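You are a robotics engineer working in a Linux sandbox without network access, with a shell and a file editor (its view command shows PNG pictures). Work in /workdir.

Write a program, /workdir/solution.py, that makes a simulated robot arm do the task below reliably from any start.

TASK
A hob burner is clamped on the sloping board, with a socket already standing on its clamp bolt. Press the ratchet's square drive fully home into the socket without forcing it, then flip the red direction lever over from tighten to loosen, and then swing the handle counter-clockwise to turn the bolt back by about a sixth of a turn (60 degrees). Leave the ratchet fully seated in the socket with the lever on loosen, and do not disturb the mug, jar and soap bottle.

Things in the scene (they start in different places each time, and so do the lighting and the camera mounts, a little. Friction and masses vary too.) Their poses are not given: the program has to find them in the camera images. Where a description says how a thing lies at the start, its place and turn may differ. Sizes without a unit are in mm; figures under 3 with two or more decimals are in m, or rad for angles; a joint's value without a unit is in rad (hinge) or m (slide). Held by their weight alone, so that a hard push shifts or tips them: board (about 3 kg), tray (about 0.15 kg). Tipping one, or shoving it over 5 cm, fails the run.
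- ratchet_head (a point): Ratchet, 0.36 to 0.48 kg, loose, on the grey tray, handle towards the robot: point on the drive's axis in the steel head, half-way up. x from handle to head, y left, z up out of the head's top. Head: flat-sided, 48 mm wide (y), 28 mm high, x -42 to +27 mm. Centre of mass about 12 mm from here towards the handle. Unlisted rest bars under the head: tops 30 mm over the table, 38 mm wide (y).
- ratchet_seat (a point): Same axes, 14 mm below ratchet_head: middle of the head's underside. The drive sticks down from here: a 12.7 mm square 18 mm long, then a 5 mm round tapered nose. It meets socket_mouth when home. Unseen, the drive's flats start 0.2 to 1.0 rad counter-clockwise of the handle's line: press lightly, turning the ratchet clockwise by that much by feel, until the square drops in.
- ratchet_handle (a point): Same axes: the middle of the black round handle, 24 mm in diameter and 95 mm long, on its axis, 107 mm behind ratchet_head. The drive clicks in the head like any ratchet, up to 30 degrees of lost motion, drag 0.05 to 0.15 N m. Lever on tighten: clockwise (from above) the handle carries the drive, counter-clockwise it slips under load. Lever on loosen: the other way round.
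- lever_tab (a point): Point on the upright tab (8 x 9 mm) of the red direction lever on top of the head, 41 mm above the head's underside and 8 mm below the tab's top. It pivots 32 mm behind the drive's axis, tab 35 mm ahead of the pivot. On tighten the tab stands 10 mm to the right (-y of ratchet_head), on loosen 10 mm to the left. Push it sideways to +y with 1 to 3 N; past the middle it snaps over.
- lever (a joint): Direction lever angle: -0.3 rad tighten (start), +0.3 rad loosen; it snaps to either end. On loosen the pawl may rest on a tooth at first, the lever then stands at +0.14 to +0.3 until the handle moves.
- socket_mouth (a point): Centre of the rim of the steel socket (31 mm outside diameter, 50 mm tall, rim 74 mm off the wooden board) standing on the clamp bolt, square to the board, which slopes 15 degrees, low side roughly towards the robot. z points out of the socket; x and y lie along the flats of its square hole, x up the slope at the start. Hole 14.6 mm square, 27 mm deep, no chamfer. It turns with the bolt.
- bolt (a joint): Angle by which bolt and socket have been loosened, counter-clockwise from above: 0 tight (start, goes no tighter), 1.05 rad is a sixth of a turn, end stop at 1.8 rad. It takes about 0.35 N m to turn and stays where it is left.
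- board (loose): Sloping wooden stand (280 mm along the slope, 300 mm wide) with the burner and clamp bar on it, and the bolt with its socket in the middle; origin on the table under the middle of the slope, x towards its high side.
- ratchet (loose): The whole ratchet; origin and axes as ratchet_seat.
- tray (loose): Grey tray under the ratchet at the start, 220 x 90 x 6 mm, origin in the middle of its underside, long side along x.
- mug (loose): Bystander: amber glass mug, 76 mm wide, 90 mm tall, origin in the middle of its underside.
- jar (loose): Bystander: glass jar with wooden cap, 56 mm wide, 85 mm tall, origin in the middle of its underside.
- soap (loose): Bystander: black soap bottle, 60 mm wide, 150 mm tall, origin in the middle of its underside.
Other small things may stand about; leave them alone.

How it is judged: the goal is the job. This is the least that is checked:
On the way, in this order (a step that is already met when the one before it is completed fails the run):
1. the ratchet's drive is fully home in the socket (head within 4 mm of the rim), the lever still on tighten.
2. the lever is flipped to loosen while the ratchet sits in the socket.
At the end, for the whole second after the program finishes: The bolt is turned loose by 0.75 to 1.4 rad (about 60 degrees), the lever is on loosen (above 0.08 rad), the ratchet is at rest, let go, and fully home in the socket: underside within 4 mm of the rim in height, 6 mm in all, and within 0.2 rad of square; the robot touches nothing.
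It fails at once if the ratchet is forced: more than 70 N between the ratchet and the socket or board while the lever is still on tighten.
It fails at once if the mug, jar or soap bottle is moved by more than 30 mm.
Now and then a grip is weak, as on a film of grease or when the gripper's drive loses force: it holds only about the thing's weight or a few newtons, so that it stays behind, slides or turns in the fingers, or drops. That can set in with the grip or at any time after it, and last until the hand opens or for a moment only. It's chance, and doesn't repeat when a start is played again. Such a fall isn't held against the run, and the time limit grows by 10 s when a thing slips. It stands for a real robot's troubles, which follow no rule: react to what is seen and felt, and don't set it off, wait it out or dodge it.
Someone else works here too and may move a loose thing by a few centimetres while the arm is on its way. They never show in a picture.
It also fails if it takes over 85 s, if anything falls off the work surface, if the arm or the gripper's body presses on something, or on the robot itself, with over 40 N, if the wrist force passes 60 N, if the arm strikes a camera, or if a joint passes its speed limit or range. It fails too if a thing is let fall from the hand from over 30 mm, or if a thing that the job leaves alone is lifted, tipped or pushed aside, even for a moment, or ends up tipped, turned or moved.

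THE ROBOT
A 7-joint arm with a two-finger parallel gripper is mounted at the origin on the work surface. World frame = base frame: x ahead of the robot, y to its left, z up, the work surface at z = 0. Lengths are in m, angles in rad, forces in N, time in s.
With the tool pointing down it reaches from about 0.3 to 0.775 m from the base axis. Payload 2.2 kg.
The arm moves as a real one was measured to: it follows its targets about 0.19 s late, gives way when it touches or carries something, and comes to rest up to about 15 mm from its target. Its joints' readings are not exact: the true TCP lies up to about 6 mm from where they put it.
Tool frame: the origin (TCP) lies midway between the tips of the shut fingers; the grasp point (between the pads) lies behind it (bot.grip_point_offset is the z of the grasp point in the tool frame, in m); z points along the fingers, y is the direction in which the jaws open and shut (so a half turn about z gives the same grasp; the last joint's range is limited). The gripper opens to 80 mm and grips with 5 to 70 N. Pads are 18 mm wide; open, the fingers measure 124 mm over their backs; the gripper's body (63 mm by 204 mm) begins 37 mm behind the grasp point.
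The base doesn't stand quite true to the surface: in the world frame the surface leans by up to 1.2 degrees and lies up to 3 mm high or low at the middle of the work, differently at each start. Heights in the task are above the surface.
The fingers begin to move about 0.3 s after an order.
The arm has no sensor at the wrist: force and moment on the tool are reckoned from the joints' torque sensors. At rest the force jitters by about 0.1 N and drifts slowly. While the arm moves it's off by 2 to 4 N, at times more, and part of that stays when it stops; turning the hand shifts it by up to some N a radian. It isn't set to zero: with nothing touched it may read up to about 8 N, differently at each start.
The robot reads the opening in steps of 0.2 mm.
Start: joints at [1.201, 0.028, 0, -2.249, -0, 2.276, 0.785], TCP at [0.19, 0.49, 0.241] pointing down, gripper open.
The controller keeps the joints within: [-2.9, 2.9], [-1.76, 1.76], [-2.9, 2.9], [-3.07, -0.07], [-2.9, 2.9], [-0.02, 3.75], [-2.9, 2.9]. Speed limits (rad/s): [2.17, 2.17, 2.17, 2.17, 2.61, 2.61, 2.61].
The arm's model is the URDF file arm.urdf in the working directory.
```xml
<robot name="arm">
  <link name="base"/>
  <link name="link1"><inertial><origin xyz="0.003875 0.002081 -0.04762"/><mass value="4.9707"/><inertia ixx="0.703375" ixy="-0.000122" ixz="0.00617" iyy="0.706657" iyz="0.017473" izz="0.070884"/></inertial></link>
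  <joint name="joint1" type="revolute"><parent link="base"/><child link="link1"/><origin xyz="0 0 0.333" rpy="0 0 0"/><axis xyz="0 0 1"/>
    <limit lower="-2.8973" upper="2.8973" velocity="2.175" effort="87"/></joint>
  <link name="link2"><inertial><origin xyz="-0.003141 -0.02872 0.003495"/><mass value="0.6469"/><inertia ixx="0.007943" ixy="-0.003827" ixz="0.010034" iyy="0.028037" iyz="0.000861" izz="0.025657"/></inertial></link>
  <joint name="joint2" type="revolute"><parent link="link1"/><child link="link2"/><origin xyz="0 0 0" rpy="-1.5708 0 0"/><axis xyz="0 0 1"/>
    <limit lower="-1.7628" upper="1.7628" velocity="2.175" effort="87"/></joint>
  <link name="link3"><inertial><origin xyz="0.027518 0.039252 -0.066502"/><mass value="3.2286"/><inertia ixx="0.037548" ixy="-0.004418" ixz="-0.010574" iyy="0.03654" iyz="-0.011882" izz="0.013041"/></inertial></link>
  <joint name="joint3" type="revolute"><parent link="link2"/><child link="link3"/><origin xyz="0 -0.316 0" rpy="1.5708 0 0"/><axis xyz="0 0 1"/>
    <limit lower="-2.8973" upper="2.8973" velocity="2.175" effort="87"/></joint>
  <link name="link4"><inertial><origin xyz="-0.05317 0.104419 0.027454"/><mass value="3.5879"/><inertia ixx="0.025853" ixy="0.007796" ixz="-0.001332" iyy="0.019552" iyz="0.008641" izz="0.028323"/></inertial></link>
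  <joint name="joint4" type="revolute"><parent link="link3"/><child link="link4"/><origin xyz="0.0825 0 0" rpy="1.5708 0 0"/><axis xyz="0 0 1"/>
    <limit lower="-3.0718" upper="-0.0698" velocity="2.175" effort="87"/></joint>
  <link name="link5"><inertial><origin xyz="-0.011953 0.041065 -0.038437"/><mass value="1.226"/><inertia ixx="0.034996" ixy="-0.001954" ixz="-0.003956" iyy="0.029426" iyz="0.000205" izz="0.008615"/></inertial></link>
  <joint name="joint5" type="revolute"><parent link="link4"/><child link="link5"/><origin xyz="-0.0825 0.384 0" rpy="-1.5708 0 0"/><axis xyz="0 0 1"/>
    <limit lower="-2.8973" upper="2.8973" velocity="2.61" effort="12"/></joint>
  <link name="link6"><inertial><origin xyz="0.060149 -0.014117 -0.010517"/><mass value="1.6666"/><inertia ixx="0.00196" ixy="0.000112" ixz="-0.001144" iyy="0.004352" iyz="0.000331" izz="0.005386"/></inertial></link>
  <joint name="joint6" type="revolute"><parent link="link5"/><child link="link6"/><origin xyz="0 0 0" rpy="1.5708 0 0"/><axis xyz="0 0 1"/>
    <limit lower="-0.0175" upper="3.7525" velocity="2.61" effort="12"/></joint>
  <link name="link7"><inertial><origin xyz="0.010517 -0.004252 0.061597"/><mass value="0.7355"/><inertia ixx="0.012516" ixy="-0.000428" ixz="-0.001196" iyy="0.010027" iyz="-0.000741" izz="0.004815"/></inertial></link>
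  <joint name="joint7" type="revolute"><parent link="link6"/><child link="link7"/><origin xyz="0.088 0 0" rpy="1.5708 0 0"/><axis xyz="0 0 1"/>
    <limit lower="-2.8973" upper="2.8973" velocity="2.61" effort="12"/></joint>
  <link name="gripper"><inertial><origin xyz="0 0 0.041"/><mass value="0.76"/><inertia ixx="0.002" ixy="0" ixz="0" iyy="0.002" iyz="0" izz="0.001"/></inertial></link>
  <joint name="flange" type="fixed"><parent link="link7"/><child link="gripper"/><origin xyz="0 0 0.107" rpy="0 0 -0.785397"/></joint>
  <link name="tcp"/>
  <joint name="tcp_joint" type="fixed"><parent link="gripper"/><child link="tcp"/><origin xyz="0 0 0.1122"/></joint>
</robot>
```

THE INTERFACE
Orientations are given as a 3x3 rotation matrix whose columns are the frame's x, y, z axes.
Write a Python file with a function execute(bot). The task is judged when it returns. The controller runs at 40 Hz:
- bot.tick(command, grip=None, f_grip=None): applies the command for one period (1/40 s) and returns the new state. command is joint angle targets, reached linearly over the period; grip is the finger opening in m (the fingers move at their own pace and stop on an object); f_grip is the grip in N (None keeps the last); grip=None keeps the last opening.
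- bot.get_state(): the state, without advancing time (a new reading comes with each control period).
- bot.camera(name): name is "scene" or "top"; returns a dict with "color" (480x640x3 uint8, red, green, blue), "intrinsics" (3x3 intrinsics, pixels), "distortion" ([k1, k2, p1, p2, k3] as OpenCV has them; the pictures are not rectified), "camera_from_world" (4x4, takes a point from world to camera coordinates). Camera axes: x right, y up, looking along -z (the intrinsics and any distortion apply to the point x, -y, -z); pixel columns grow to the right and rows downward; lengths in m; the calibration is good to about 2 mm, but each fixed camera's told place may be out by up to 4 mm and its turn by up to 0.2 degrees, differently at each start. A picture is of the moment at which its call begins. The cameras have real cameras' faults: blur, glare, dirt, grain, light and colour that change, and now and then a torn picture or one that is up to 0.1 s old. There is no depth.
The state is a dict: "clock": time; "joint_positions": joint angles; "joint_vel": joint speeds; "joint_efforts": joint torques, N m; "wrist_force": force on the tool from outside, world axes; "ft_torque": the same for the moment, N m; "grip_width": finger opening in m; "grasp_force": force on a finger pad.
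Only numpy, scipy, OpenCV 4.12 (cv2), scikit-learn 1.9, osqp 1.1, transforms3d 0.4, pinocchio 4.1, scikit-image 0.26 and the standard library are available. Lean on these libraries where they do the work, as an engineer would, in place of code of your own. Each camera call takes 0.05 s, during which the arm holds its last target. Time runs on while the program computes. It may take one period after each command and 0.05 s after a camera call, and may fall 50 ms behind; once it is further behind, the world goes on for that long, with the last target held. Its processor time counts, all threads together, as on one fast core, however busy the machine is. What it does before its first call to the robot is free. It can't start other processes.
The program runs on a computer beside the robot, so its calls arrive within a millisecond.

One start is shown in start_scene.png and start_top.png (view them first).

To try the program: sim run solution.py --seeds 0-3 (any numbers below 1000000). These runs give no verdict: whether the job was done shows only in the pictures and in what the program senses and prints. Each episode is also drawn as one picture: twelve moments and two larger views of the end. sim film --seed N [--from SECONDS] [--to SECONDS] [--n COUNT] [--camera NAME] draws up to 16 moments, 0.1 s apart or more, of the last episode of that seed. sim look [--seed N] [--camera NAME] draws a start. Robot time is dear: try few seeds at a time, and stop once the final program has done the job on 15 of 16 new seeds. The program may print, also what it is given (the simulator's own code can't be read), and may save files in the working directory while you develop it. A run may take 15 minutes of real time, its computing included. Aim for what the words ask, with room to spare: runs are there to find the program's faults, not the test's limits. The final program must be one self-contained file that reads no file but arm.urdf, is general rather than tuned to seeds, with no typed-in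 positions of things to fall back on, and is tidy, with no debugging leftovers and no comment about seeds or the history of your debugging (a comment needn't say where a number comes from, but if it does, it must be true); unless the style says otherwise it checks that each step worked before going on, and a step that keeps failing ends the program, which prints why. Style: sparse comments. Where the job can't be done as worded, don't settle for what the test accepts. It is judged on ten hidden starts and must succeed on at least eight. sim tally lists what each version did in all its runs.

View /workdir/start_scene.png

View /workdir/start_top.png

```bash
cd /workdir; ls -la; sim --help; sim run --help; sim film --help; sim look --help; nproc; python -V
```

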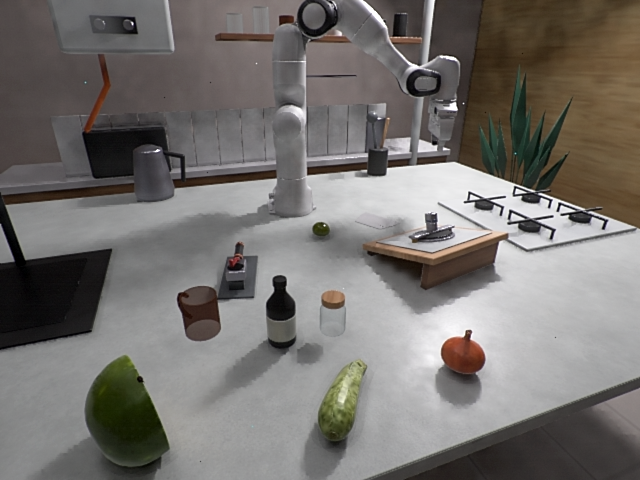

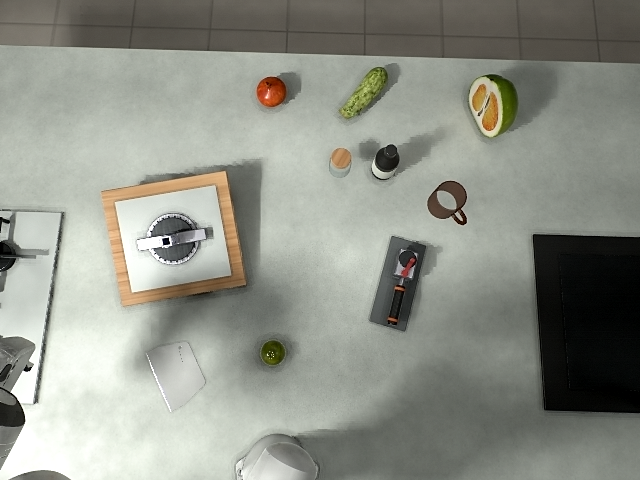

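```text
total 768
drwxr-xr-x  3 agent agent   4096 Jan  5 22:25 .
drwxr-xr-x 23 root  root    4096 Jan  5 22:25 ..
-rw-r--r--  1 agent agent   3571 Jan  1  1970 arm.urdf
drwxr-xr-x  2 agent agent   4096 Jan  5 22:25 pics
-rw-r--r--  1 agent agent 370609 Jan  1  1970 start_scene.png
-rw-r--r--  1 agent agent 393945 Jan  1  1970 start_top.png
usage: sim [-h] {run,look,film,tally} ...

positional arguments:
  {run,look,film,tally}

options:
  -h, --help            show this help message and exit
usage: sim run [-h] [--seeds SEEDS] [--film] program

positional arguments:
  program

options:
  -h, --help     show this help message and exit
  --seeds SEEDS
  --film
usage: sim film [-h] [--seed SEED] [--from START] [--to STOP] [--n N]
                [--camera CAMERA]

options:
  -h, --help       show this help message and exit
  --seed SEED
  --from START
  --to STOP
  --n N
  --camera CAMERA
usage: sim look [-h] [--seed SEED] [--camera CAMERA]

options:
  -h, --help       show this help message and exit
  --seed SEED
  --camera CAMERA
4
Python 3.13.15
```

```bash
cd /workdir; for s in 0 1 2 3; do sim look --seed $s; done; sim look --seed 1 --camera top; ls pics; sim tally
```

```text
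picture: /workdir/pics/look_1.png
picture: /workdir/pics/look_2.png
picture: /workdir/pics/look_3.png
picture: /workdir/pics/look_4.png
picture: /workdir/pics/look_5.png
look_1.png
look_2.png
look_3.png
look_4.png
look_5.png
no runs yet
```

View /workdir/pics/look_1.png

View /workdir/pics/look_5.png

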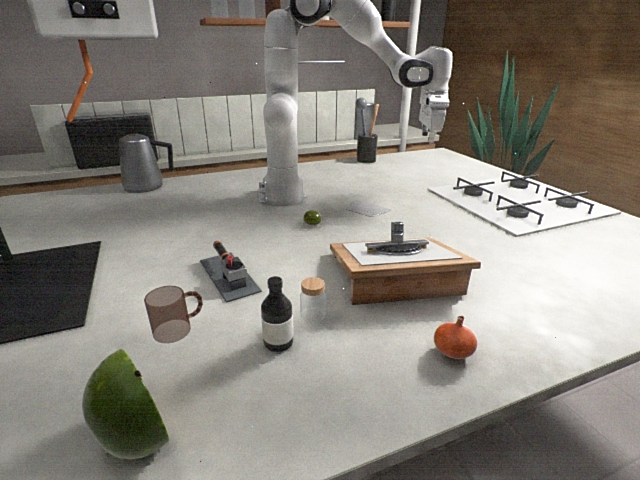

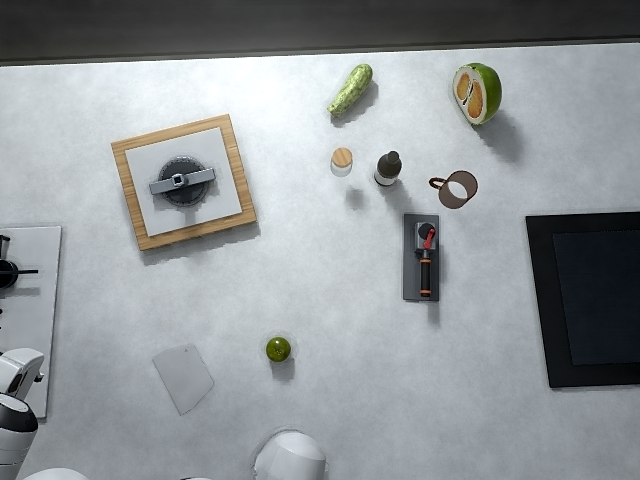

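```bash
cd /workdir; mkdir -p data; cat > cap.py <<'E'
import numpy as np, pickle, os, time
def execute(bot):
    fr={n:[bot.camera(n) for _ in range(5)] for n in ("top","scene")}
    s=bot.get_state()
    key="%08d"%(int(abs(fr['top'][0]['camera_from_world'][0][3])*1e7))
    pickle.dump((fr,s),open("data/cap_%s.pkl"%key,"wb"))
    np.set_printoptions(precision=4,suppress=True)
    print(key,bot.grip_point_offset,[a for a in dir(bot) if a[0]!='_'])
    for n in fr:
        c=fr[n][0]; print(n,np.array(c['intrinsics']).ravel(),c['distortion'],np.linalg.inv(c['camera_from_world'])[:3,3])
    print(s)
E
time sim run cap.py --seeds 0-11; ls data pics
```

```text
seed 0: ran (1.8 s)
  peaks (forces smoothed over 0.04 s; joint_speed as a share of its limit): {'wrist_N': 0.03, 'joint_speed': 0.0}
  printed:
    00773040 -0.0088 ['IKError', 'camera', 'get_state', 'grip_point_offset', 'tick']
    top [494.19   0.   316.42   0.   494.19 217.2    0.     0.     1.  ] [0. 0. 0. 0. 0.] [ 0.2925 -0.1001  1.2187]
    scene [390.11   0.   318.37   0.   389.63 241.48   0.     0.     1.  ] [-0.0535  0.0622  0.      0.0009 -0.0204] [ 1.3442 -0.4111  0.5401]
    {'clock': 0.5, 'joint_positions': array([ 1.2009,  0.0279,  0.0001, -2.2509, -0.    ,  2.2762,  0.7854]), 'joint_vel': array([-0.0014, -0.0045,  0.0006, -0.0001,  0.0009,  0.0036,  0.0059]), 'joint_efforts': array([  0.7041, -31.6519,   0.7518,  21.6299,   0.7174,   1.8778,
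            -0.1093]), 'wrist_force': array([ 2.4658,  2.7978, -4.7754]), 'ft_torque': array([ 0.3273, -0.6088, -0.1704]), 'grasp_force': 0.0, 'grip_width': 0.080442}
seed 1: ran (1.8 s)
  peaks (forces smoothed over 0.04 s; joint_speed as a share of its limit): {'wrist_N': 0.03, 'joint_speed': 0.0}
  printed:
    00552283 -0.0088 ['IKError', 'camera', 'get_state', 'grip_point_offset', 'tick']
    top [494.19   0.   316.42   0.   494.19 217.2    0.     0.     1.  ] [0. 0. 0. 0. 0.] [ 0.2976 -0.0753  1.2429]
    scene [390.11   0.   318.37   0.   389.63 241.48   0.     0.     1.  ] [-0.0535  0.0622  0.      0.0009 -0.0204] [ 1.3541 -0.4265  0.4919]
    {'clock': 0.5, 'joint_positions': array([ 1.2009,  0.028 ,  0.0001, -2.2509, -0.    ,  2.2762,  0.7854]), 'joint_vel': array([-0.0015,  0.0054, -0.0012, -0.0014,  0.    ,  0.0019, -0.0012]), 'joint_efforts': array([  0.4653, -30.0151,   0.505 ,  23.1746,   0.3784,   3.1173,
            -0.1267]), 'wrist_force': array([ 0.016 , -4.0782, -1.1169]), 'ft_torque': array([-0.1968,  0.0737, -0.2072]), 'grasp_force': 0.0, 'grip_width': 0.080442}
seed 2: ran (1.8 s)
  peaks (forces smoothed over 0.04 s; joint_speed as a share of its limit): {'wrist_N': 0.04, 'joint_speed': 0.0}
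  printed:
    00353609 -0.0088 ['IKError', 'camera', 'get_state', 'grip_point_offset', 'tick']
    top [494.19   0.   316.42   0.   494.19 217.2    0.     0.     1.  ] [0. 0. 0. 0. 0.] [ 0.2823 -0.076   1.2405]
    scene [390.11   0.   318.37   0.   389.63 241.48   0.     0.     1.  ] [-0.0535  0.0622  0.      0.0009 -0.0204] [ 1.362  -0.4078  0.5269]
    {'clock': 0.5, 'joint_positions': array([ 1.2009,  0.0279,  0.0001, -2.2509, -0.    ,  2.2762,  0.7854]), 'joint_vel': array([-0.0042,  0.0028,  0.0028,  0.0014, -0.0013,  0.001 ,  0.0005]), 'joint_efforts': array([ -0.007 , -31.9528,   0.0286,  23.1334,   0.1676,   2.7502,
             0.0299]), 'wrist_force': array([-0.2774, -0.5261, -4.5774]), 'ft_torque': array([ 0.176 ,  0.291 , -0.0359]), 'grasp_force': 0.0, 'grip_width': 0.080442}
seed 3: ran (1.8 s)
  peaks (forces smoothed over 0.04 s; joint_speed as a share of its limit): {'wrist_N': 0.03, 'joint_speed': 0.0}
  printed:
    01108293 -0.0088 ['IKError', 'camera', 'get_state', 'grip_point_offset', 'tick']
    top [494.19   0.   316.42   0.   494.19 217.2    0.     0.     1.  ] [0. 0. 0. 0. 0.] [ 0.2753 -0.0828  1.2357]
    scene [390.11   0.   318.37   0.   389.63 241.48   0.     0.     1.  ] [-0.0535  0.0622  0.      0.0009 -0.0204] [ 1.3518 -0.4195  0.5421]
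    {'clock': 0.5, 'joint_positions': array([ 1.2009,  0.0279,  0.    , -2.2509,  0.    ,  2.2762,  0.7854]), 'joint_vel': array([ 0.0025, -0.0018,  0.001 , -0.0002,  0.0018,  0.0001, -0.0012]), 'joint_efforts': array([  1.197 , -28.531 ,   1.2138,  19.7221,   0.5381,   1.8947,
             0.0445]), 'wrist_force': array([1.7329, 0.8408, 1.7196]), 'ft_torque': array([ 0.1283, -0.1459, -0.0523]), 'grasp_force': 0.0, 'grip_width': 0.080442}
seed 4: ran (1.8 s)
  peaks (forces smoothed over 0.04 s; joint_speed as a share of its limit): {'wrist_N': 0.05, 'joint_speed': 0.0}
  printed:
    01178256 -0.0088 ['IKError', 'camera', 'get_state', 'grip_point_offset', 'tick']
    top [494.19   0.   316.42   0.   494.19 217.2    0.     0.     1.  ] [0. 0. 0. 0. 0.] [ 0.2923 -0.0851  1.2491]
    scene [390.11   0.   318.37   0.   389.63 241.48   0.     0.     1.  ] [-0.0535  0.0622  0.      0.0009 -0.0204] [ 1.3664 -0.3888  0.5227]
    {'clock': 0.5, 'joint_positions': array([ 1.2009,  0.028 ,  0.0001, -2.2509,  0.    ,  2.2762,  0.7854]), 'joint_vel': array([-0.0015, -0.    , -0.0008,  0.    ,  0.0039, -0.0012,  0.0013]), 'joint_efforts': array([ -2.368 , -30.1723,  -2.3542,  23.124 ,  -0.3936,   3.2367,
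            -0.2272]), 'wrist_force': array([-5.2971, -1.1415, -1.0156]), 'ft_torque': array([-0.1233,  0.8346, -0.3012]), 'grasp_force': 0.0, 'grip_width': 0.080442}
seed 5: ran (1.8 s)
  peaks (forces smoothed over 0.04 s; joint_speed as a share of its limit): {'wrist_N': 0.03, 'joint_speed': 0.0}
  printed:
    00318972 -0.0088 ['IKError', 'camera', 'get_state', 'grip_point_offset', 'tick']
    top [494.19   0.   316.42   0.   494.19 217.2    0.     0.     1.  ] [0. 0. 0. 0. 0.] [ 0.2864 -0.0853  1.2294]
    scene [390.11   0.   318.37   0.   389.63 241.48   0.     0.     1.  ] [-0.0535  0.0622  0.      0.0009 -0.0204] [ 1.3495 -0.4275  0.521 ]
    {'clock': 0.5, 'joint_positions': array([ 1.2009,  0.0279,  0.0001, -2.2509,  0.    ,  2.2762,  0.7854]), 'joint_vel': array([-0.0011,  0.0057, -0.0002, -0.0014,  0.0006, -0.0014,  0.0035]), 'joint_efforts': array([ -0.2581, -30.9333,  -0.214 ,  23.1423,   1.2914,   3.5716,
             0.7227]), 'wrist_force': array([-0.0342, -3.1024, -0.8842]), 'ft_torque': array([-0.9294, -0.1787,  0.6546]), 'grasp_force': 0.0, 'grip_width': 0.080442}
seed 6: ran (1.8 s)
  peaks (forces smoothed over 0.04 s; joint_speed as a share of its limit): {'wrist_N': 0.03, 'joint_speed': 0.0}
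  printed:
    01046352 -0.0088 ['IKError', 'camera', 'get_state', 'grip_point_offset', 'tick']
    top [494.19   0.   316.42   0.   494.19 217.2    0.     0.     1.  ] [0. 0. 0. 0. 0.] [ 0.3316 -0.095   1.2366]
    scene [390.11   0.   318.37   0.   389.63 241.48   0.     0.     1.  ] [-0.0535  0.0622  0.      0.0009 -0.0204] [ 1.3527 -0.4144  0.524 ]
    {'clock': 0.5, 'joint_positions': array([ 1.2009,  0.0279,  0.0001, -2.2509,  0.    ,  2.2762,  0.7854]), 'joint_vel': array([-0.0025,  0.0013, -0.0037, -0.0031, -0.0026,  0.0007,  0.0005]), 'joint_efforts': array([ -1.9202, -28.6813,  -1.8873,  19.4139,   0.3625,   1.4031,
             0.3352]), 'wrist_force': array([-0.7515,  4.4168,  0.4465]), 'ft_torque': array([0.6096, 0.0846, 0.2534]), 'grasp_force': 0.0, 'grip_width': 0.080442}
seed 7: ran (1.8 s)
  peaks (forces smoothed over 0.04 s; joint_speed as a share of its limit): {'wrist_N': 0.03, 'joint_speed': 0.0}
  printed:
    01214785 -0.0088 ['IKError', 'camera', 'get_state', 'grip_point_offset', 'tick']
    top [494.19   0.   316.42   0.   494.19 217.2    0.     0.     1.  ] [0. 0. 0. 0. 0.] [ 0.2629 -0.1049  1.2209]
    scene [390.11   0.   318.37   0.   389.63 241.48   0.     0.     1.  ] [-0.0535  0.0622  0.      0.0009 -0.0204] [ 1.334  -0.4321  0.5068]
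    {'clock': 0.5, 'joint_positions': array([ 1.2009,  0.0279,  0.0001, -2.2509, -0.    ,  2.2762,  0.7854]), 'joint_vel': array([ 0.0005,  0.0018, -0.0006, -0.0024, -0.0009,  0.0009, -0.0005]), 'joint_efforts': array([  1.1468, -29.9177,   1.164 ,  21.9524,   0.6845,   2.8787,
             0.0747]), 'wrist_force': array([ 0.9165, -2.9776,  0.0776]), 'ft_torque': array([-0.3187, -0.112 ,  0.0011]), 'grasp_force': 0.0, 'grip_width': 0.080442}
seed 8: ran (1.8 s)
  peaks (forces smoothed over 0.04 s; joint_speed as a share of its limit): {'wrist_N': 0.03, 'joint_speed': 0.0}
  printed:
    00439403 -0.0088 ['IKError', 'camera', 'get_state', 'grip_point_offset', 'tick']
    top [494.19   0.   316.42   0.   494.19 217.2    0.     0.     1.  ] [0. 0. 0. 0. 0.] [ 0.3165 -0.0646  1.2343]
    scene [390.11   0.   318.37   0.   389.63 241.48   0.     0.     1.  ] [-0.0535  0.0622  0.      0.0009 -0.0204] [ 1.3796 -0.4062  0.4979]
    {'clock': 0.5, 'joint_positions': array([ 1.2009,  0.0279,  0.0001, -2.2509, -0.    ,  2.2762,  0.7854]), 'joint_vel': array([ 0.0026,  0.0008,  0.0011,  0.0012, -0.0033,  0.0015,  0.0014]), 'joint_efforts': array([ -0.2713, -27.8166,  -0.2479,  20.4164,   0.3769,   2.4524,
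             0.1331]), 'wrist_force': array([-0.3658, -0.8422,  3.0129]), 'ft_torque': array([-0.1367,  0.2388,  0.0514]), 'grasp_force': 0.0, 'grip_width': 0.080442}
seed 9: ran (1.8 s)
  peaks (forces smoothed over 0.04 s; joint_speed as a share of its limit): {'wrist_N': 0.02, 'joint_speed': 0.0}
  printed:
    00585381 -0.0088 ['IKError', 'camera', 'get_state', 'grip_point_offset', 'tick']
    top [494.19   0.   316.42   0.   494.19 217.2    0.     0.     1.  ] [0. 0. 0. 0. 0.] [ 0.3018 -0.069   1.2451]
    scene [390.11   0.   318.37   0.   389.63 241.48   0.     0.     1.  ] [-0.0535  0.0622  0.      0.0009 -0.0204] [ 1.3596 -0.3954  0.5057]
    {'clock': 0.5, 'joint_positions': array([ 1.2009,  0.028 ,  0.0001, -2.2509,  0.    ,  2.2762,  0.7854]), 'joint_vel': array([-0.0002, -0.0004,  0.0035, -0.0016, -0.0011,  0.0024,  0.0033]), 'joint_efforts': array([ -0.8796, -29.5507,  -0.8424,  22.115 ,   0.5457,   2.5301,
             0.1025]), 'wrist_force': array([-1.4006, -1.0819, -1.0012]), 'ft_torque': array([ 0.0976, -0.1377,  0.0183]), 'grasp_force': 0.0, 'grip_width': 0.080442}
seed 10: ran (1.8 s)
  peaks (forces smoothed over 0.04 s; joint_speed as a share of its limit): {'wrist_N': 0.03, 'joint_speed': 0.0}
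  printed:
    01082652 -0.0088 ['IKError', 'camera', 'get_state', 'grip_point_offset', 'tick']
    top [494.19   0.   316.42   0.   494.19 217.2    0.     0.     1.  ] [0. 0. 0. 0. 0.] [ 0.3296 -0.094   1.2531]
    scene [390.11   0.   318.37   0.   389.63 241.48   0.     0.     1.  ] [-0.0535  0.0622  0.      0.0009 -0.0204] [ 1.3542 -0.4059  0.5142]
    {'clock': 0.5, 'joint_positions': array([ 1.2009,  0.0279,  0.0001, -2.2509, -0.    ,  2.2762,  0.7854]), 'joint_vel': array([-0.0003,  0.0039, -0.0019,  0.0031, -0.0011, -0.0016,  0.0035]), 'joint_efforts': array([ -1.4216, -28.7751,  -1.3821,  18.9558,   1.3425,   2.4519,
             0.8454]), 'wrist_force': array([1.9387, 5.8188, 3.4416]), 'ft_torque': array([-1.141 , -0.0801,  0.7723]), 'grasp_force': 0.0, 'grip_width': 0.080442}
seed 11: ran (1.8 s)
  peaks (forces smoothed over 0.04 s; joint_speed as a share of its limit): {'wrist_N': 0.04, 'joint_speed': 0.0}
  printed:
    00982361 -0.0088 ['IKError', 'camera', 'get_state', 'grip_point_offset', 'tick']
    top [494.19   0.   316.42   0.   494.19 217.2    0.     0.     1.  ] [0. 0. 0. 0. 0.] [ 0.2743 -0.076   1.2438]
    scene [390.11   0.   318.37   0.   389.63 241.48   0.     0.     1.  ] [-0.0535  0.0622  0.      0.0009 -0.0204] [ 1.3349 -0.3857  0.5335]
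    {'clock': 0.5, 'joint_positions': array([ 1.2009,  0.0279,  0.0001, -2.2509,  0.    ,  2.2762,  0.7854]), 'joint_vel': array([ 0.0011, -0.0011, -0.001 , -0.0027,  0.0003, -0.002 , -0.0035]), 'joint_efforts': array([ -1.5869, -30.8761,  -1.5534,  22.2812,   0.5692,   2.6787,
             0.2415]), 'wrist_force': array([-2.4917,  2.0101, -2.7338]), 'ft_torque': array([-0.1878, -0.0471,  0.1584]), 'grasp_force': 0.0, 'grip_width': 0.080442}
12 run
data:
cap_00318972.pkl
cap_00353609.pkl
cap_00439403.pkl
cap_00552283.pkl
cap_00585381.pkl
cap_00773040.pkl
cap_00982361.pkl
cap_01046352.pkl
cap_01082652.pkl
cap_01108293.pkl
cap_01178256.pkl
cap_01214785.pkl

pics:
look_1.png
look_2.png
look_3.png
look_4.png
look_5.png

real	0m21.622s
user	0m0.017s
sys	0m0.013s
```

```bash
cd /workdir; i=0; for k in 00773040 00552283 00353609 01108293 01178256 00318972 01046352 01214785 00439403 00585381 01082652 00982361; do mv data/cap_$k.pkl data/s$i.pkl; i=$((i+1)); done
cat > m.py <<'E'
import pickle,numpy as np,cv2
D=[pickle.load(open(f'data/s{i}.pkl','rb'))[0] for i in range(12)]
for n in('top','scene'):
    ims=[np.median([f['color'] for f in d[n]],0).astype(np.uint8) for d in D]
    M=np.vstack([np.hstack(ims[i*3:i*3+3]) for i in range(4)])
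    cv2.imwrite(f'pics/all_{n}.png',M[...,::-1])
E
python m.py
```

View /workdir/pics/all_top.png

View /workdir/pics/all_scene.png

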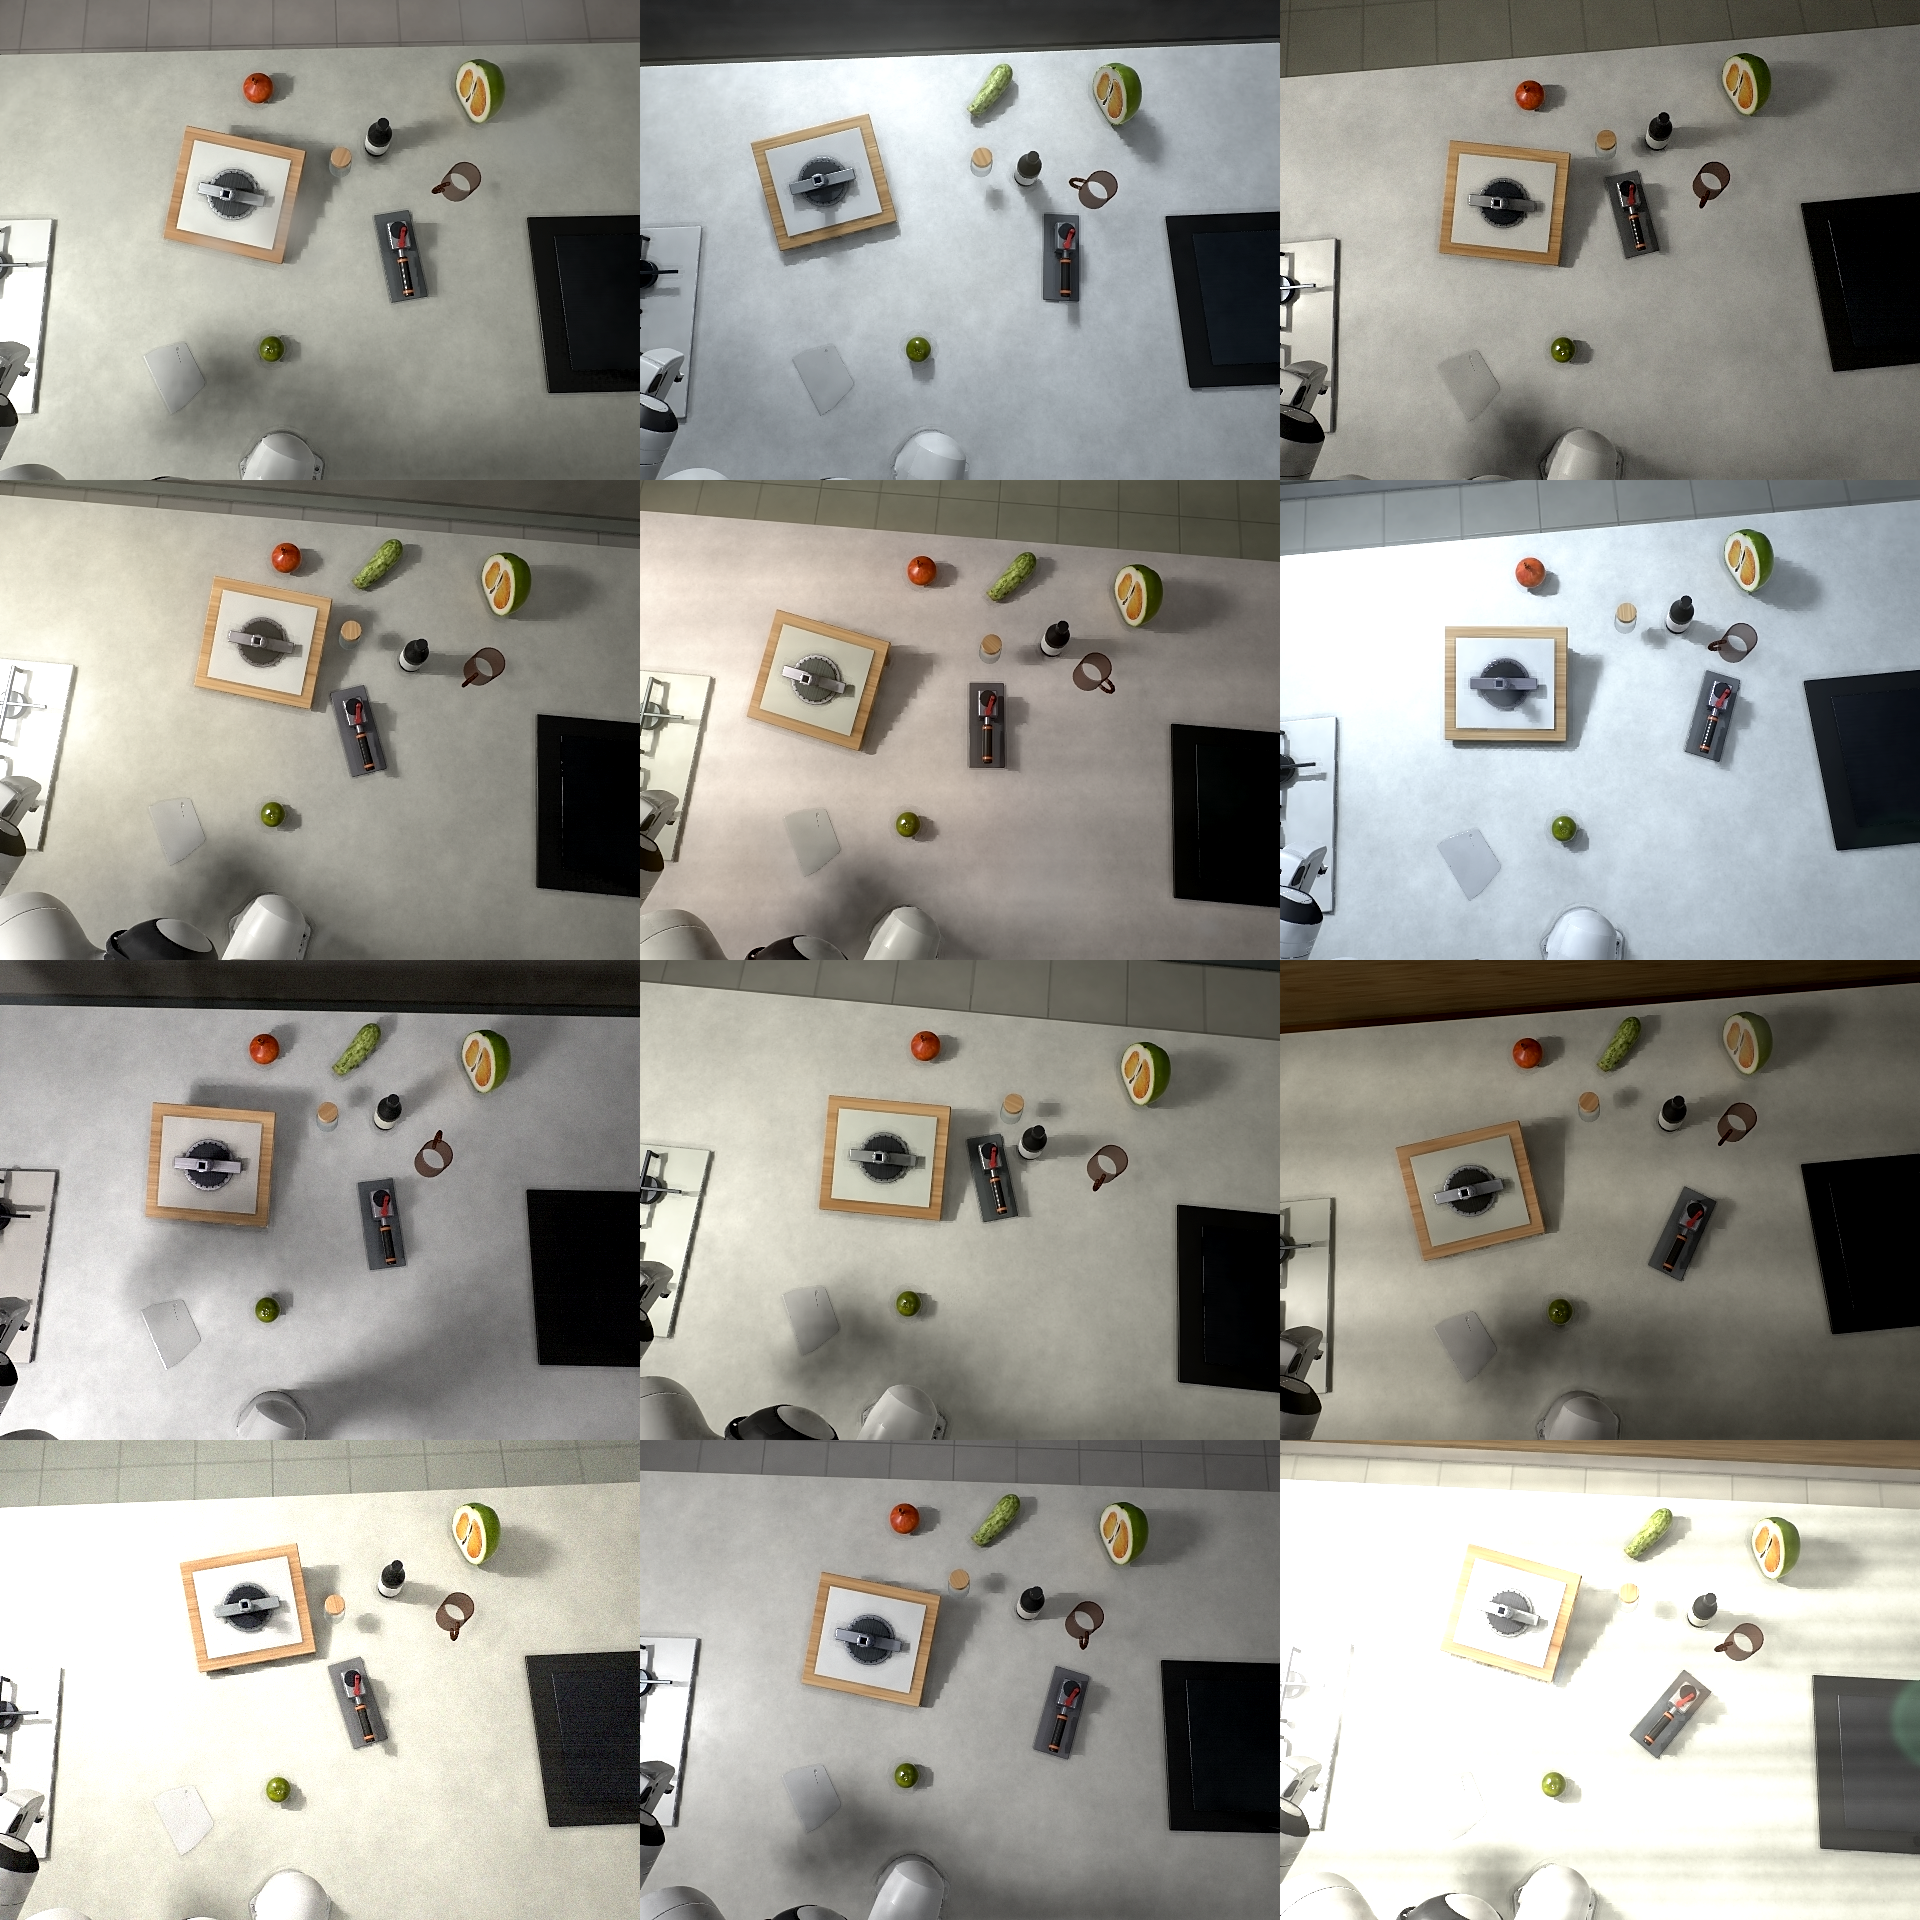

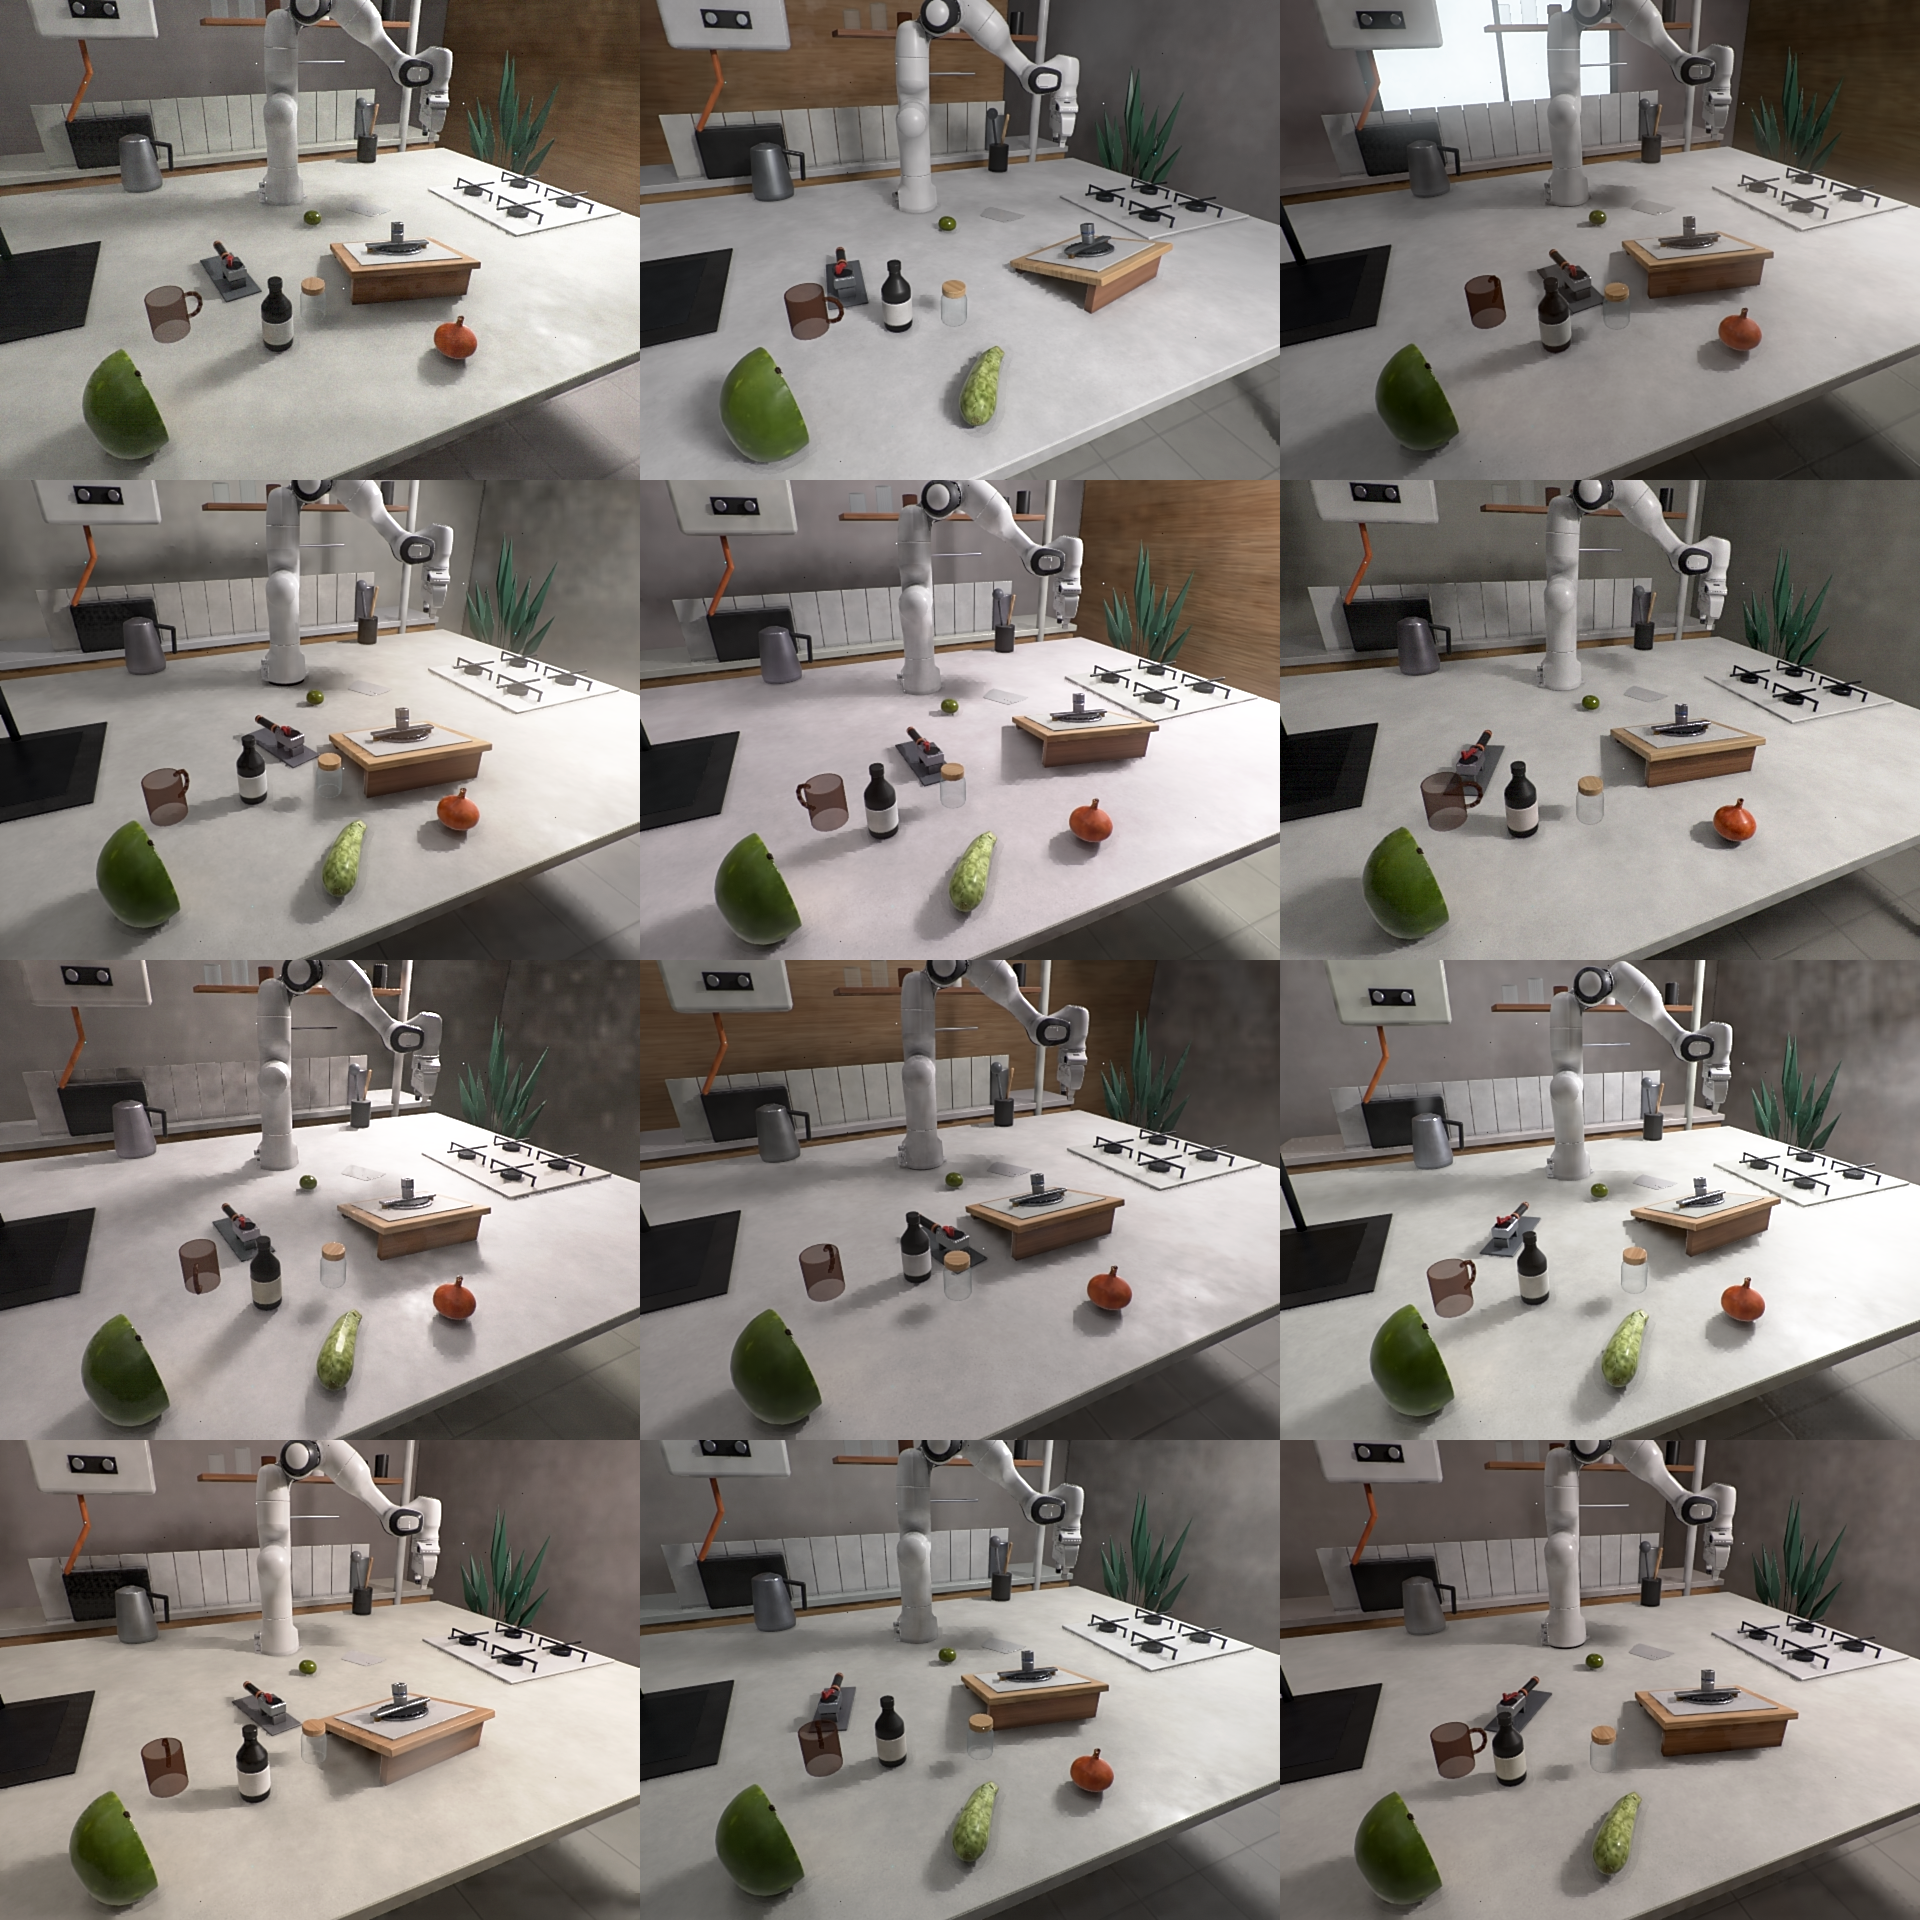

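```bash
cd /workdir; cat > m.py <<'E'
import pickle,numpy as np,cv2
D=[pickle.load(open(f'data/s{i}.pkl','rb'))[0] for i in range(12)]
def crop(i,n,x,y,r=50,s=6):
    im=np.mean([f['color'] for f in D[i][n]],0).astype(np.uint8)
    return cv2.resize(im[y-r:y+r,x-r:x+r],None,fx=s,fy=s,interpolation=cv2.INTER_CUBIC)
M=np.vstack([np.hstack([crop(0,'top',400,256),crop(4,'top',348,245),crop(11,'top',390,272)]),
np.hstack([crop(0,'top',232,194),crop(4,'top',170,200),crop(11,'top',232,172)]),
np.hstack([crop(0,'scene',230,268),crop(9,'scene',266,266),crop(0,'scene',398,240)])])
cv2.imwrite('pics/z.png',M[...,::-1])
E
python m.py
```

View /workdir/pics/z.png

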